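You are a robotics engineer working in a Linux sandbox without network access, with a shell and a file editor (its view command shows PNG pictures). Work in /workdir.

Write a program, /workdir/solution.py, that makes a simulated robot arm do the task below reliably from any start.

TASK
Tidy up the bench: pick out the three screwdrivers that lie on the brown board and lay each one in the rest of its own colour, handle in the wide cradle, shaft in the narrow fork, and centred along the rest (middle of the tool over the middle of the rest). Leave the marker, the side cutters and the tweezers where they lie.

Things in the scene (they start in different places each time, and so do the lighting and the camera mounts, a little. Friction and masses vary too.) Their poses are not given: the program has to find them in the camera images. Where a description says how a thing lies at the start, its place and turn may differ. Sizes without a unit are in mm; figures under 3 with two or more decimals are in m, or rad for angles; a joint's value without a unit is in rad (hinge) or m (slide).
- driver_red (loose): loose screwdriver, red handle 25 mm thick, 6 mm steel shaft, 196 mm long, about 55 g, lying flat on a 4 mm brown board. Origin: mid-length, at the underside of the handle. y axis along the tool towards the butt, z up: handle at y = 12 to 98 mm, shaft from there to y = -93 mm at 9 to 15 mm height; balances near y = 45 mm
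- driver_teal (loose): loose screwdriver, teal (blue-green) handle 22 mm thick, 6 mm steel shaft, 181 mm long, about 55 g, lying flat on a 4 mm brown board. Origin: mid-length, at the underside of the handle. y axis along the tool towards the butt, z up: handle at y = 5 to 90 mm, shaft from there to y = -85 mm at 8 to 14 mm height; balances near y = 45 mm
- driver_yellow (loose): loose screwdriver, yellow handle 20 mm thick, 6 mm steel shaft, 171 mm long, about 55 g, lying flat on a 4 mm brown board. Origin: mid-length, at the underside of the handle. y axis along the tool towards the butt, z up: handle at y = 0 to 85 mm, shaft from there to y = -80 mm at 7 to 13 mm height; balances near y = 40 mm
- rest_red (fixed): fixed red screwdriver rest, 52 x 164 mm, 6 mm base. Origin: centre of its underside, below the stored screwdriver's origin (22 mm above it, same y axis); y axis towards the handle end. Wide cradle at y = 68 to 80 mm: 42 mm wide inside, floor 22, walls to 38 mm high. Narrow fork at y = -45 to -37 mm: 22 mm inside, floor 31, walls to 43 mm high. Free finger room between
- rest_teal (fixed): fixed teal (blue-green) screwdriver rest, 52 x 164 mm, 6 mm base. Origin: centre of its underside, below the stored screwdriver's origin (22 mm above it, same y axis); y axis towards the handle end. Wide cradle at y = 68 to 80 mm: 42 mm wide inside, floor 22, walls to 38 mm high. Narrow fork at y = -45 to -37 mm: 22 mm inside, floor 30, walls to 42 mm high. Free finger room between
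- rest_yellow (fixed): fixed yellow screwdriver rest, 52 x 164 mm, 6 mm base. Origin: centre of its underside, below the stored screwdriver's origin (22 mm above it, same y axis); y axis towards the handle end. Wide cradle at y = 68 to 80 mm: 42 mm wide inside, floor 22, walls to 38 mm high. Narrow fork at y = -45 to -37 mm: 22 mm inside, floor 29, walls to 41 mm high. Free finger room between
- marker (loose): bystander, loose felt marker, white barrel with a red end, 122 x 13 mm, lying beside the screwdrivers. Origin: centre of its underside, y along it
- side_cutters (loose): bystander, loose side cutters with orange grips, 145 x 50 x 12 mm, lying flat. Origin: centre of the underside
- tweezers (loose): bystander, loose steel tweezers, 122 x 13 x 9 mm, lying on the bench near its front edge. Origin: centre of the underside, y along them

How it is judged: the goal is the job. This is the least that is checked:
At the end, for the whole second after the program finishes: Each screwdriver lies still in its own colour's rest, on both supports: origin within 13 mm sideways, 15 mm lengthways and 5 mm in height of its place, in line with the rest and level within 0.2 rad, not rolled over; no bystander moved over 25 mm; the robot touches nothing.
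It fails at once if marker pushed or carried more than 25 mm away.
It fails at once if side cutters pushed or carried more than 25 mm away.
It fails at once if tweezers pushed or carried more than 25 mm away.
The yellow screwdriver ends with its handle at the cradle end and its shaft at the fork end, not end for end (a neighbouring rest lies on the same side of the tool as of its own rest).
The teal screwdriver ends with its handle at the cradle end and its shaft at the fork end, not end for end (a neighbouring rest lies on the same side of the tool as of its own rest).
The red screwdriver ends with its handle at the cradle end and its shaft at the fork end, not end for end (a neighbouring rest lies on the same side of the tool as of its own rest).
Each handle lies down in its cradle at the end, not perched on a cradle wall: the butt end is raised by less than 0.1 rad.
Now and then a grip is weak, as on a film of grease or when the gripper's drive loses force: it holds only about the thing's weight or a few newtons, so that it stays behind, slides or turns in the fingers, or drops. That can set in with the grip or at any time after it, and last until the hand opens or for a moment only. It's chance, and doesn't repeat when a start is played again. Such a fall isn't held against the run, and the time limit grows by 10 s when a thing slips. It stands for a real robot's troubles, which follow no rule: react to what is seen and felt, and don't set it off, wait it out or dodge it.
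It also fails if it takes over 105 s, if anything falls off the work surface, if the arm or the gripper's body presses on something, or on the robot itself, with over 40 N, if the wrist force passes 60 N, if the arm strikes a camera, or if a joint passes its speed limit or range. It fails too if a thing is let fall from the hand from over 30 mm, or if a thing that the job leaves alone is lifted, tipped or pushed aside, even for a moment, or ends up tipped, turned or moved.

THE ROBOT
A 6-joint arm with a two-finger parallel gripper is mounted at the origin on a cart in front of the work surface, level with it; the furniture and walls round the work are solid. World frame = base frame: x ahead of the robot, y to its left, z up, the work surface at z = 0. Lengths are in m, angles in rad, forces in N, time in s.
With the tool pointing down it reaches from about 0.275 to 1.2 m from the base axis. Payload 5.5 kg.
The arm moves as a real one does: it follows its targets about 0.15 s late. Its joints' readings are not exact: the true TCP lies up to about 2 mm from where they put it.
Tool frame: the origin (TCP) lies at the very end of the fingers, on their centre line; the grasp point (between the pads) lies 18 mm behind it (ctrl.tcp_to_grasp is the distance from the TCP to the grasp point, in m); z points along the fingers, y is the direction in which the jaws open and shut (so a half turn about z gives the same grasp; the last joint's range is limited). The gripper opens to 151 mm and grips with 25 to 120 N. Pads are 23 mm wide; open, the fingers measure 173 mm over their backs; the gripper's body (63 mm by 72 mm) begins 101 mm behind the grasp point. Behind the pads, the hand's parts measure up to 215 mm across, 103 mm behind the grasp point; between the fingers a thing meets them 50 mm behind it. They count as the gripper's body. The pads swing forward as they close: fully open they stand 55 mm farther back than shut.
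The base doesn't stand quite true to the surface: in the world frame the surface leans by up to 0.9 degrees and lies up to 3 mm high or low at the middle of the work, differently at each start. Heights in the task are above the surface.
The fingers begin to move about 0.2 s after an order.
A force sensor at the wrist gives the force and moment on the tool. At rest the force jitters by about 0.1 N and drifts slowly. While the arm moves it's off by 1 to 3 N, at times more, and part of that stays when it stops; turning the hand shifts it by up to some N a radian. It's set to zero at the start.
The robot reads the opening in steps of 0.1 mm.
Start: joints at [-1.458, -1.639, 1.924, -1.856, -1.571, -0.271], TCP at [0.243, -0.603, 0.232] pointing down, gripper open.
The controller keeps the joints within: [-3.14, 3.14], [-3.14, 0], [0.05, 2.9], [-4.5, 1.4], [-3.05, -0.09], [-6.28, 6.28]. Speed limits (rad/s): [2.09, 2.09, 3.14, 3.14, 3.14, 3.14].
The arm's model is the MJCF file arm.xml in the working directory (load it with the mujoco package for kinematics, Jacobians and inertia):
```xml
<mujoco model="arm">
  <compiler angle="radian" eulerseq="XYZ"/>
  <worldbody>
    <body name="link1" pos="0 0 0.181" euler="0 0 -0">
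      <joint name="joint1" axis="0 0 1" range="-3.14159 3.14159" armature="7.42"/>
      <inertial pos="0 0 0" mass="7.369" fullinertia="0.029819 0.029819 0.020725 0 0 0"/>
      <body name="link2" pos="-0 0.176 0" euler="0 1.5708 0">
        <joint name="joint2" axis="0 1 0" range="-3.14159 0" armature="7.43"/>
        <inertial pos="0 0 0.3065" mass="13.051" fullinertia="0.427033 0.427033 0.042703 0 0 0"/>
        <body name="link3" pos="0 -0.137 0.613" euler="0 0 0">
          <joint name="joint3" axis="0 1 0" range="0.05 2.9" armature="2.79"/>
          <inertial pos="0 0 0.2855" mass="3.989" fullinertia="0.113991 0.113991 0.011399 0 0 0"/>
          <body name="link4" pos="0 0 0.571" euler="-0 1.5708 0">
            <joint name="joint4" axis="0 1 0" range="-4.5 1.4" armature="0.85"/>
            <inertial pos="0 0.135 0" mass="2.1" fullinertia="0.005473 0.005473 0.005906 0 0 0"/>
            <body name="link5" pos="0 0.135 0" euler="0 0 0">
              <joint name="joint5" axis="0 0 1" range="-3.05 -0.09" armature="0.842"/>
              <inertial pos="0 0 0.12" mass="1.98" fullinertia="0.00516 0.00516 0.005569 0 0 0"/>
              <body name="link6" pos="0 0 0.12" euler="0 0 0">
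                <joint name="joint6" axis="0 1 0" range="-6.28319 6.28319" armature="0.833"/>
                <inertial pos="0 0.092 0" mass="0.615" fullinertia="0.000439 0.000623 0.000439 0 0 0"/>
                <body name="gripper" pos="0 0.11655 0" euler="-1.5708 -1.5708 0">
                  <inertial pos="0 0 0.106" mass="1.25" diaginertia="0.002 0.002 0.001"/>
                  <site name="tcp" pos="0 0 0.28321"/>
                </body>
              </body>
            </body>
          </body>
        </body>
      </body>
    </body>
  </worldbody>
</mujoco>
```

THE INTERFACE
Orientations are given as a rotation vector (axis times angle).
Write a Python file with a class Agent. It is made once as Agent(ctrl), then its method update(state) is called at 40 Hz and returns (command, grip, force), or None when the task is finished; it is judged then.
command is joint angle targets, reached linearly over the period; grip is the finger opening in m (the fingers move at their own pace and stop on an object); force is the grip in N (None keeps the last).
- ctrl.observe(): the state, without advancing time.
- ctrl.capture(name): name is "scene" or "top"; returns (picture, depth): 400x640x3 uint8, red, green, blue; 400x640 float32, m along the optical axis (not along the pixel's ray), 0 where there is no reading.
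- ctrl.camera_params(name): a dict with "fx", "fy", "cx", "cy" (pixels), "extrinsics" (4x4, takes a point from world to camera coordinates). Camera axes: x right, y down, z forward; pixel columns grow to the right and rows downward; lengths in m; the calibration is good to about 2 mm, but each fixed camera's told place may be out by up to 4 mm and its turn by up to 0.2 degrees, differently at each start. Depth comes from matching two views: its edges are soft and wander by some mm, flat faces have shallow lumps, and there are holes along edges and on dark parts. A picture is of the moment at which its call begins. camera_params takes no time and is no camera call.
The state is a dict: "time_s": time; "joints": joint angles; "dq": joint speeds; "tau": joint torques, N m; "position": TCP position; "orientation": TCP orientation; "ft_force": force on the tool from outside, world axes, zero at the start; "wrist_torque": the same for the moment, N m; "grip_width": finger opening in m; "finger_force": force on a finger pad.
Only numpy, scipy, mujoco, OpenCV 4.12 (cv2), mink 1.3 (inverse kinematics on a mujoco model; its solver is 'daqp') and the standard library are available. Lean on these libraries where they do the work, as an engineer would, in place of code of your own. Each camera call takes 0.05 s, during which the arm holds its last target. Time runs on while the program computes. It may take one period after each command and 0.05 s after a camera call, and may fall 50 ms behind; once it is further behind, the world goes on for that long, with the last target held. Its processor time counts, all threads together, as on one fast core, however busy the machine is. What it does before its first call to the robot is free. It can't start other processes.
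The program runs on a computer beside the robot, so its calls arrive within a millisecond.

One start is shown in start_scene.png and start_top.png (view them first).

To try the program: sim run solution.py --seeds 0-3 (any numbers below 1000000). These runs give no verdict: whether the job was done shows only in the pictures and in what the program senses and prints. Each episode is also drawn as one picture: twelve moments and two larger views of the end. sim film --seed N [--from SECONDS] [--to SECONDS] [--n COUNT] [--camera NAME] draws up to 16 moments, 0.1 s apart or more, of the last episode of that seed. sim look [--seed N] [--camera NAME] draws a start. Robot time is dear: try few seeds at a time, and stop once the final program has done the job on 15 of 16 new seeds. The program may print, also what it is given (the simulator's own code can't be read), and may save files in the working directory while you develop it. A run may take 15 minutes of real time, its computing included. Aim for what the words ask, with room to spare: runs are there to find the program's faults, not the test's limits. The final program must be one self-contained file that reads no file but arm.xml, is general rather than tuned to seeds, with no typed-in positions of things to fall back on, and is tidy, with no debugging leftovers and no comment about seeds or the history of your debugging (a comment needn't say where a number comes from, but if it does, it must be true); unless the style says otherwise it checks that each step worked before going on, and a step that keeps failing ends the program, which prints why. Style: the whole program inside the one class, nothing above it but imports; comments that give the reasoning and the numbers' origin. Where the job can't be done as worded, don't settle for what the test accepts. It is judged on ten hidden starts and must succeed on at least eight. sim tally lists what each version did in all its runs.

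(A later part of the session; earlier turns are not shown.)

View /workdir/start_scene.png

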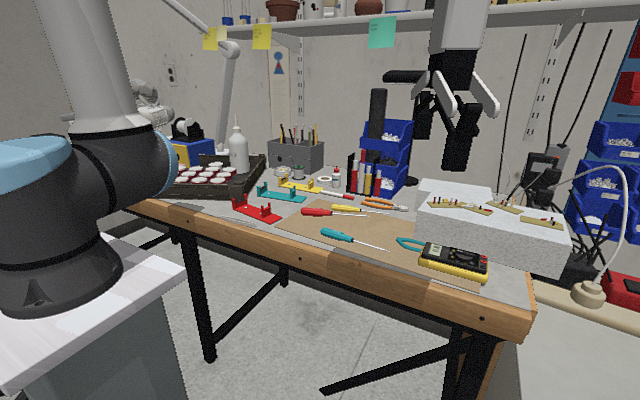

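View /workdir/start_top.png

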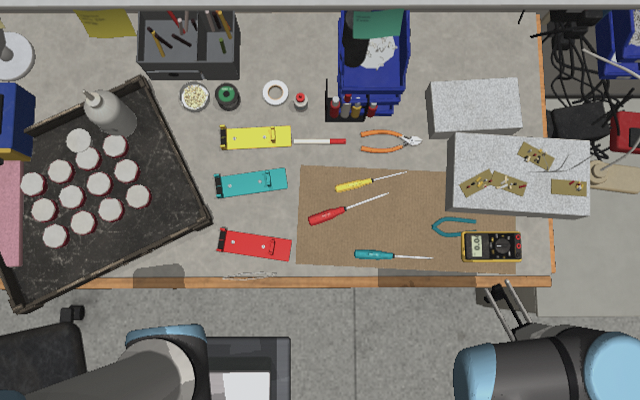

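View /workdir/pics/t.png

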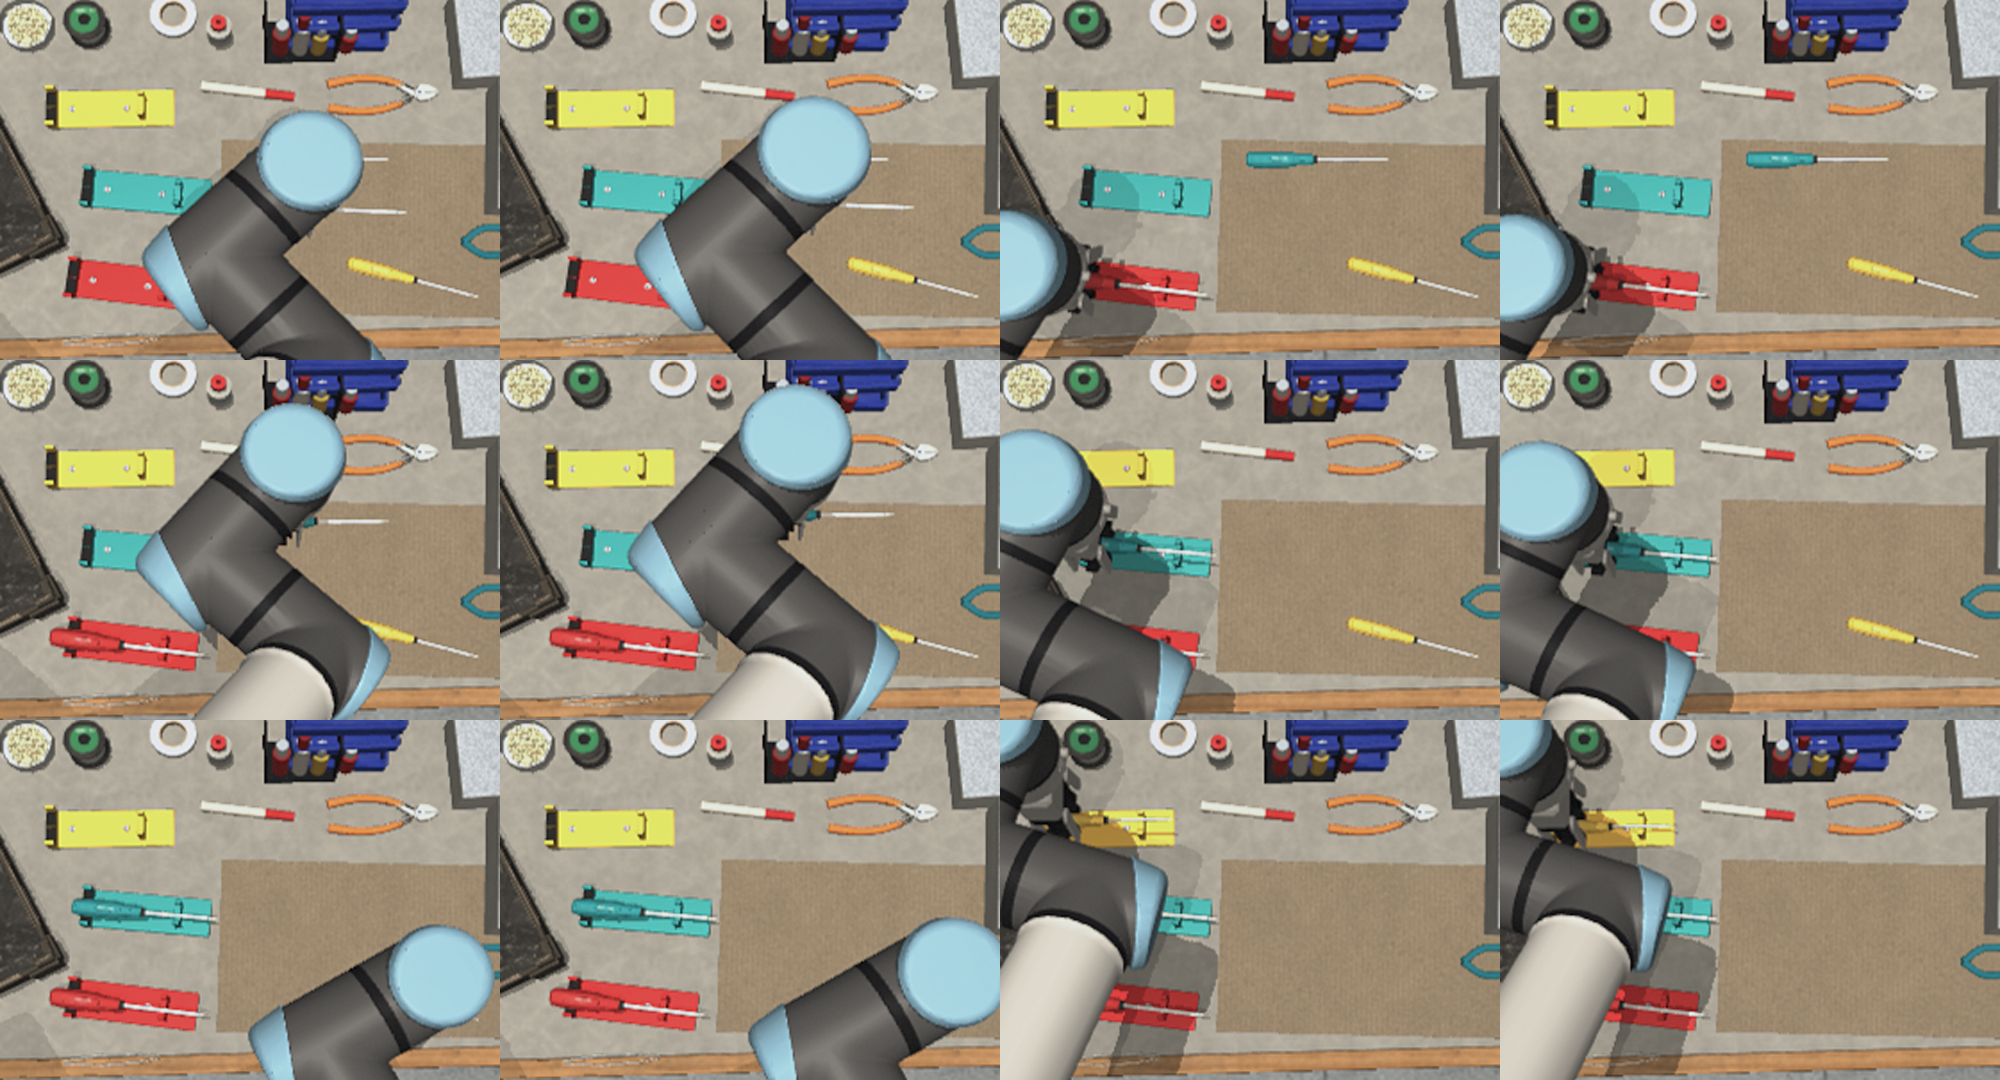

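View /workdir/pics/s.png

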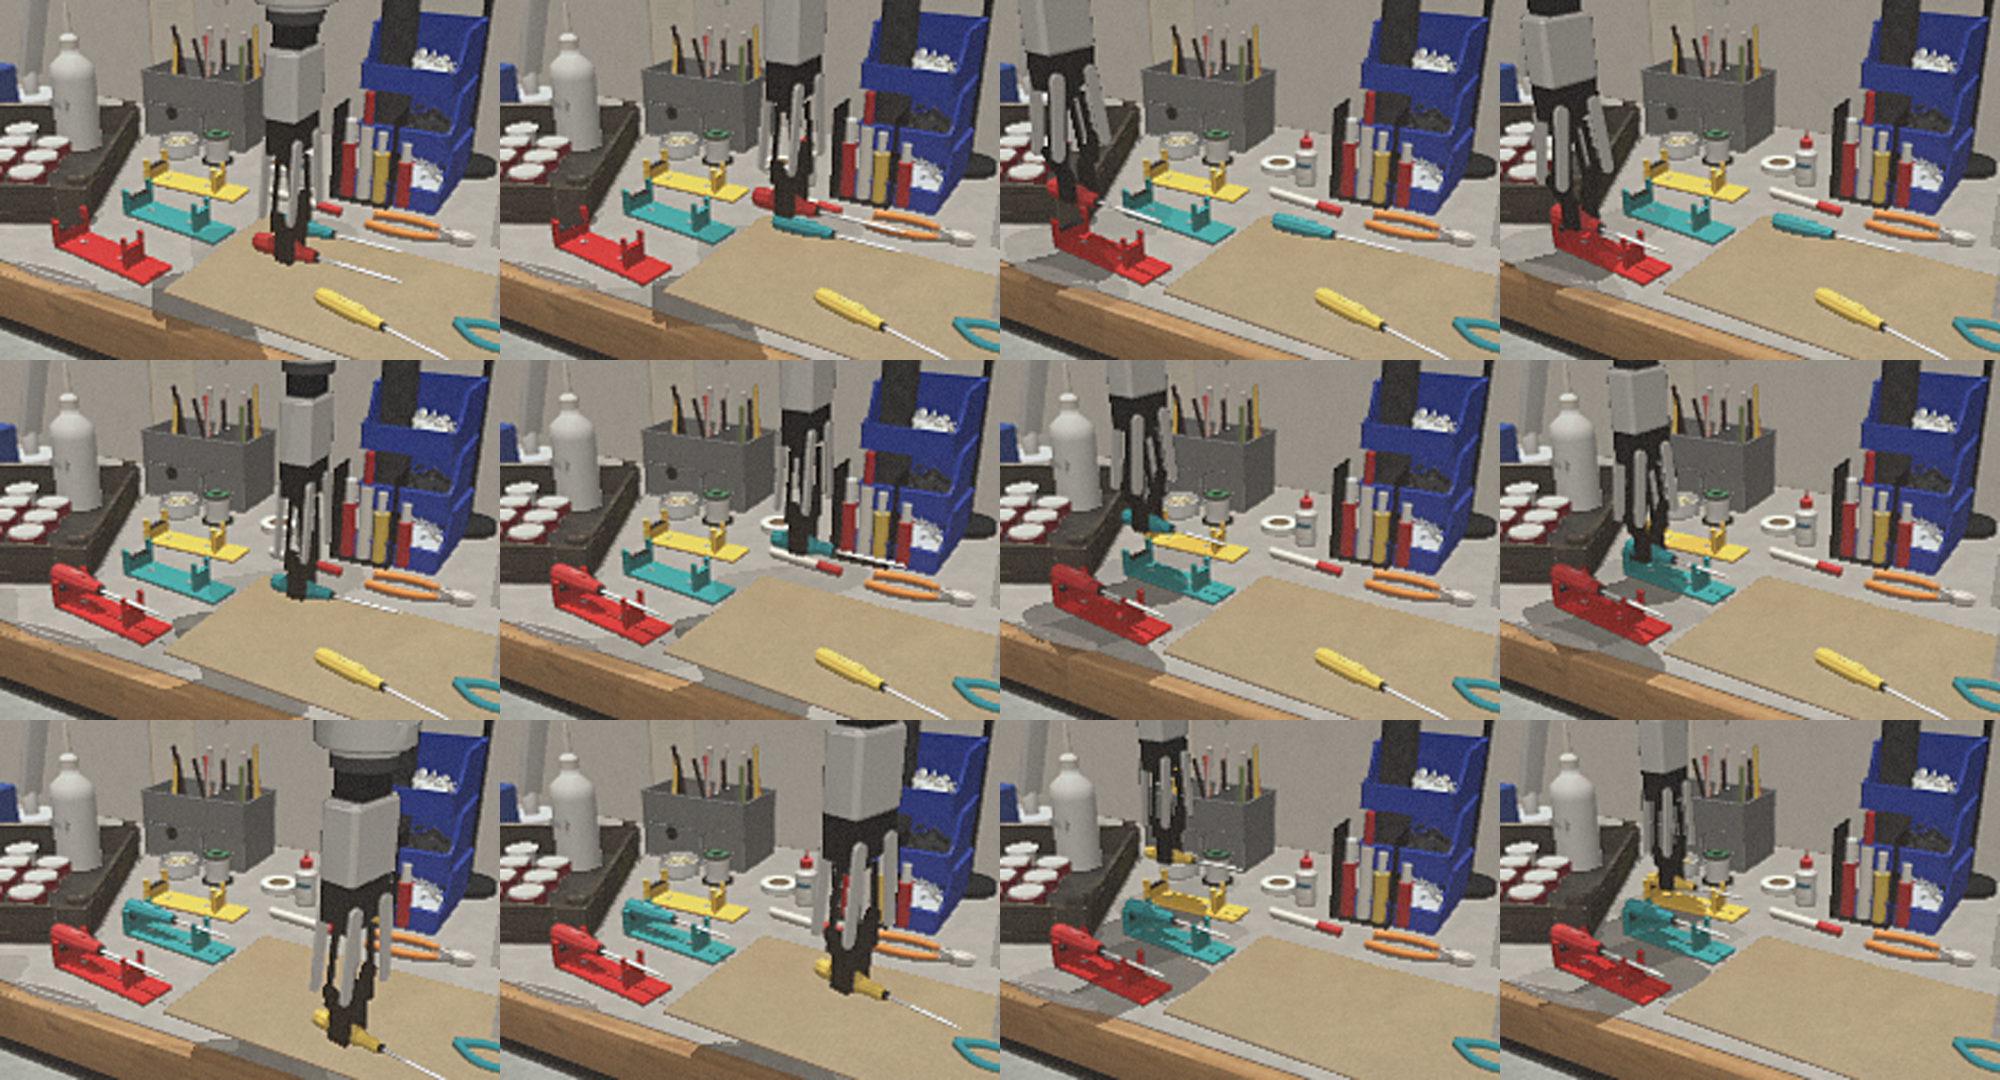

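```bash
cd /workdir; cat > a2.py <<'E'
import numpy as np,pickle,glob,cv2
np.set_printoptions(precision=4,suppress=True,linewidth=160)
log,snaps,cams,found=pickle.load(open(sorted(glob.glob('data/e*'))[-1],'rb'))
last=None
for i,(tag,s,p) in enumerate(log):
    k=(tag,round(s['grip_width'],4),round(s['finger_force']))
    if k!=last and tag in('close','lift','carry','lower'): print(tag,'%.2f'%s['time_s'],s['position'],s['ft_force'].round(2),'%.4f %.1f'%(s['grip_width'],s['finger_force']))
    last=k
d={s[0]:s for s in snaps}
R=lambda a:cv2.resize(a[...,::-1],(600,480),interpolation=cv2.INTER_CUBIC)
cv2.imwrite('pics/z.png',np.vstack([np.hstack([R(d[k][3][190:246,210:280]) for k in('red above','red down','end')]),np.hstack([R(d['red pre'][3][190:246,295:365]),R(d['red closed'][3][190:246,295:365]),R(d['end'][2][130:280,170:357])])]))
E
python a2.py
```

View /workdir/pics/z.png

```text
close 6.02 [ 0.5195 -0.3165  0.0097] [0.23 0.35 0.08] 0.0500 0.0
close 6.22 [ 0.5195 -0.3165  0.0097] [ 0.26  0.34 -0.05] 0.0475 0.0
close 6.24 [ 0.5195 -0.3165  0.0097] [ 0.2   0.27 -0.37] 0.0436 0.0
close 6.27 [ 0.5195 -0.3165  0.0097] [ 0.31  0.34 -0.22] 0.0397 0.0
close 6.29 [ 0.5195 -0.3165  0.0097] [ 0.1   0.29 -0.22] 0.0357 0.0
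close 6.32 [ 0.5195 -0.3165  0.0097] [ 0.15  0.26 -0.17] 0.0317 0.0
close 6.34 [ 0.5195 -0.3165  0.0097] [-0.14  0.1  -0.12] 0.0277 0.0
close 6.37 [ 0.5195 -0.3165  0.0097] [0.42 0.39 0.43] 0.0237 0.4
close 6.39 [ 0.5197 -0.3167  0.01  ] [ 3.75 -2.57  5.35] 0.0215 40.3
close 6.42 [ 0.5198 -0.3168  0.0101] [ 0.76 -0.06  3.31] 0.0215 40.7
lift 7.12 [ 0.5198 -0.3168  0.0101] [0.39 0.26 4.23] 0.0215 40.8
lift 7.19 [ 0.5197 -0.3167  0.0102] [ 0.34 -0.29 -0.77] 0.0215 40.1
lift 7.77 [ 0.5196 -0.3166  0.0694] [ 0.25  0.11 -0.48] 0.0228 14.9
lift 7.79 [ 0.5196 -0.3165  0.0695] [ 0.57  0.33 -0.59] 0.0232 6.0
carry 7.92 [ 0.5195 -0.3165  0.0696] [ 0.28  0.41 -0.92] 0.0207 45.5
lower 9.64 [ 0.4303 -0.0664  0.0704] [ 0.01  0.03 -0.32] 0.0207 45.5
close 17.17 [ 0.5818 -0.3035  0.0091] [-0.19  0.22  0.06] 0.0500 0.0
close 17.37 [ 0.5818 -0.3035  0.0092] [-0.1   0.15 -0.18] 0.0475 0.0
close 17.39 [ 0.5818 -0.3035  0.0092] [-0.13  0.27 -0.05] 0.0436 0.0
close 17.42 [ 0.5818 -0.3035  0.0092] [-0.02  0.05 -0.1 ] 0.0397 0.0
close 17.44 [ 0.5818 -0.3035  0.0092] [-0.17  0.24 -0.05] 0.0357 0.0
close 17.47 [ 0.5818 -0.3035  0.0092] [-0.03  0.25  0.03] 0.0317 0.0
close 17.49 [ 0.5818 -0.3035  0.0092] [0.36 0.21 0.49] 0.0277 0.8
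close 17.52 [ 0.5818 -0.3035  0.0092] [-0.24  0.2   0.26] 0.0237 0.2
close 17.54 [ 0.5819 -0.3036  0.0092] [-1.79  4.91 27.21] 0.0200 23.2
close 17.57 [ 0.5822 -0.3038  0.0096] [1.23 0.06 1.47] 0.0190 40.1
close 17.59 [ 0.5822 -0.3038  0.0096] [0.5  0.36 3.14] 0.0190 40.6
lift 18.27 [ 0.5822 -0.3038  0.0095] [0.44 0.26 4.45] 0.0190 40.8
lift 18.34 [ 0.5821 -0.3037  0.0096] [ 0.48 -0.32 -0.58] 0.0190 40.2
carry 19.07 [ 0.5818 -0.3035  0.0691] [ 0.12  0.27 -0.26] 0.0190 40.1
lower 20.54 [ 0.5492 -0.0863  0.0692] [ 0.13  0.1  -0.39] 0.0190 40.1
lower 22.42 [ 0.5492 -0.0863  0.0267] [-0.96  0.23  4.07] 0.0190 40.8
lower 22.47 [ 0.5495 -0.0864  0.0266] [-2.13  2.21 11.28] 0.0190 41.7
lower 22.49 [ 0.5496 -0.0864  0.0267] [-1.27  1.67  7.99] 0.0190 41.3
lower 22.57 [ 0.5495 -0.0864  0.0268] [0.73 0.35 1.63] 0.0190 40.4
close 29.54 [ 0.4304 -0.4243  0.0107] [ 0.03  0.33 -0.35] 0.0500 0.0
close 29.74 [ 0.4303 -0.4243  0.0108] [-0.11  0.12 -0.32] 0.0475 0.0
close 29.77 [ 0.4303 -0.4243  0.0108] [-0.07  0.2  -0.34] 0.0436 0.0
close 29.79 [ 0.4303 -0.4243  0.0108] [ 0.18  0.31 -0.34] 0.0397 0.0
close 29.82 [ 0.4303 -0.4243  0.0108] [-0.    0.27 -0.3 ] 0.0357 0.0
close 29.84 [ 0.4303 -0.4243  0.0108] [-0.09 -0.01 -0.31] 0.0317 0.0
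close 29.87 [ 0.4303 -0.4243  0.0108] [-0.05  0.3  -0.26] 0.0277 0.0
close 29.89 [ 0.4304 -0.4243  0.0108] [-0.08 -0.21  0.02] 0.0237 0.1
close 29.92 [ 0.4304 -0.4243  0.0108] [-0.05  0.05 -0.23] 0.0197 0.2
close 29.94 [ 0.4304 -0.4244  0.0109] [-1.49  6.85 23.26] 0.0166 39.6
close 29.97 [ 0.4306 -0.4247  0.0112] [0.62 0.4  4.79] 0.0164 41.0
lift 30.64 [ 0.4306 -0.4247  0.0112] [0.43 0.84 5.11] 0.0164 40.9
lift 30.72 [ 0.4306 -0.4246  0.0113] [ 0.21 -0.27 -0.6 ] 0.0164 40.1
carry 31.44 [ 0.4303 -0.4243  0.0707] [ 0.03  0.24 -0.78] 0.0164 40.1
lower 34.04 [ 0.6594 -0.0475  0.0672] [ 0.17 -0.08 -0.59] 0.0164 40.1
lower 35.79 [ 0.6594 -0.0475  0.0258] [-2.6   1.11  8.22] 0.0164 41.3
lower 35.84 [ 0.6597 -0.0475  0.0257] [-2.47  1.5  10.97] 0.0164 41.6
lower 35.87 [ 0.6598 -0.0475  0.0258] [-1.79  1.09  7.61] 0.0164 41.2
lower 35.92 [ 0.6598 -0.0475  0.0258] [0.58 0.37 2.26] 0.0164 40.5
```

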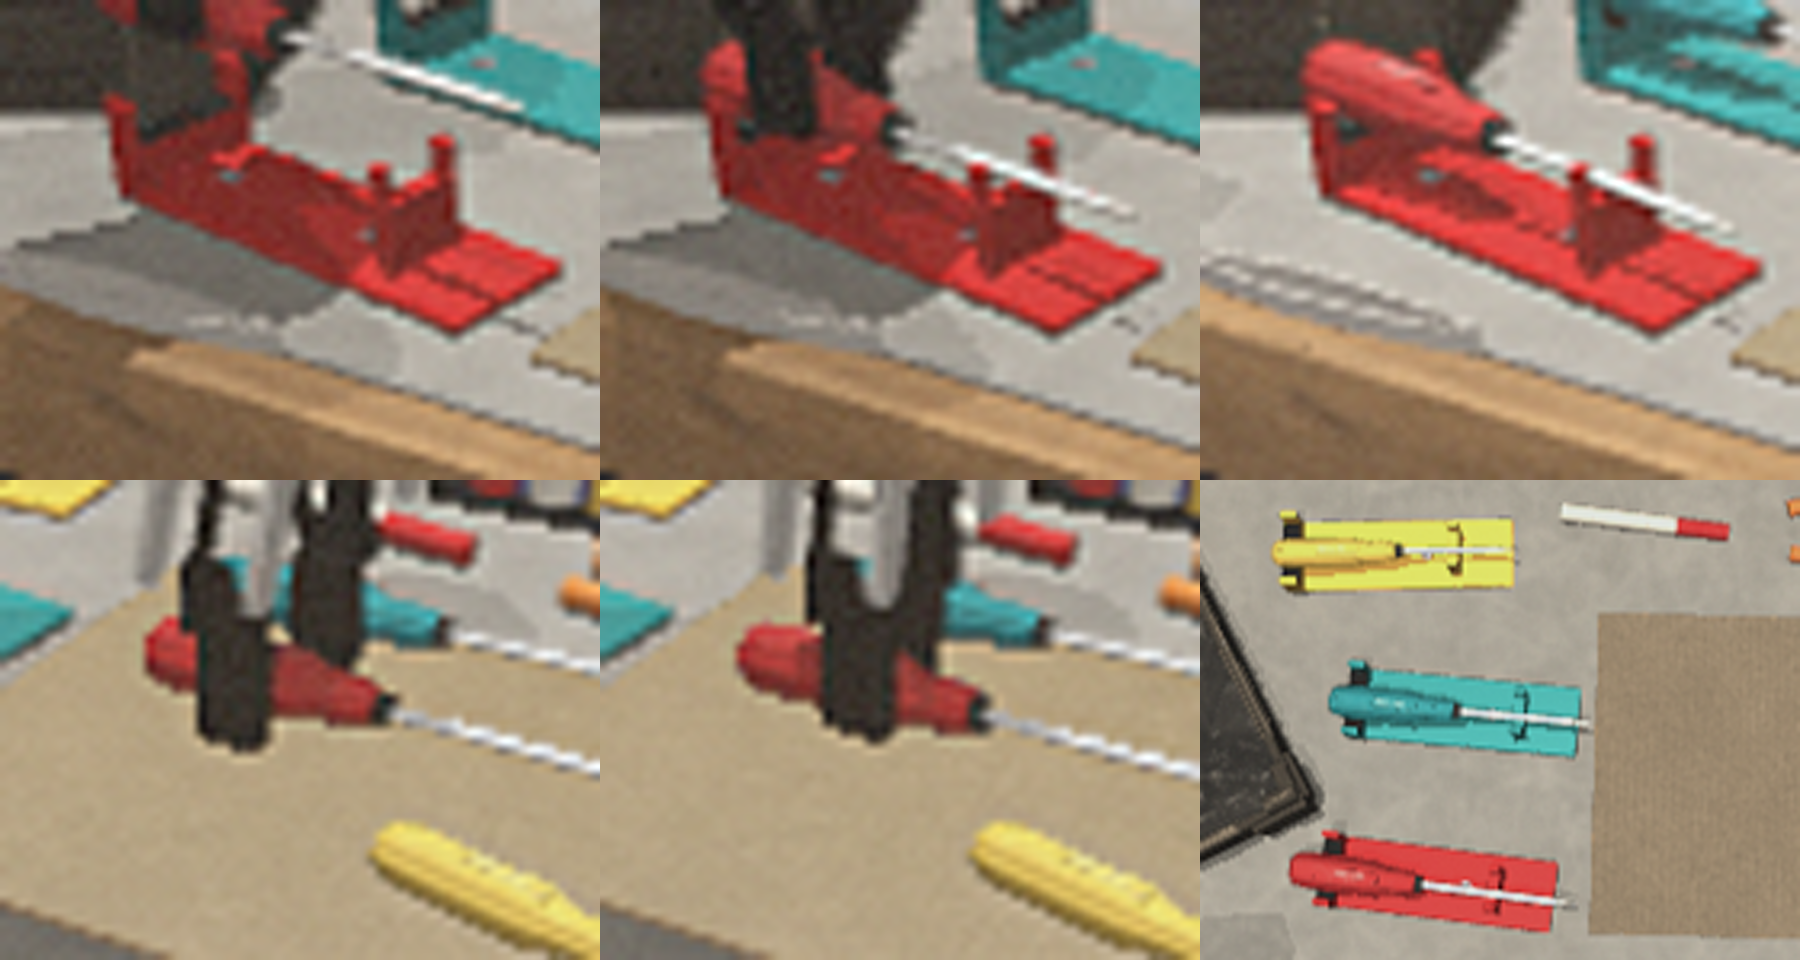

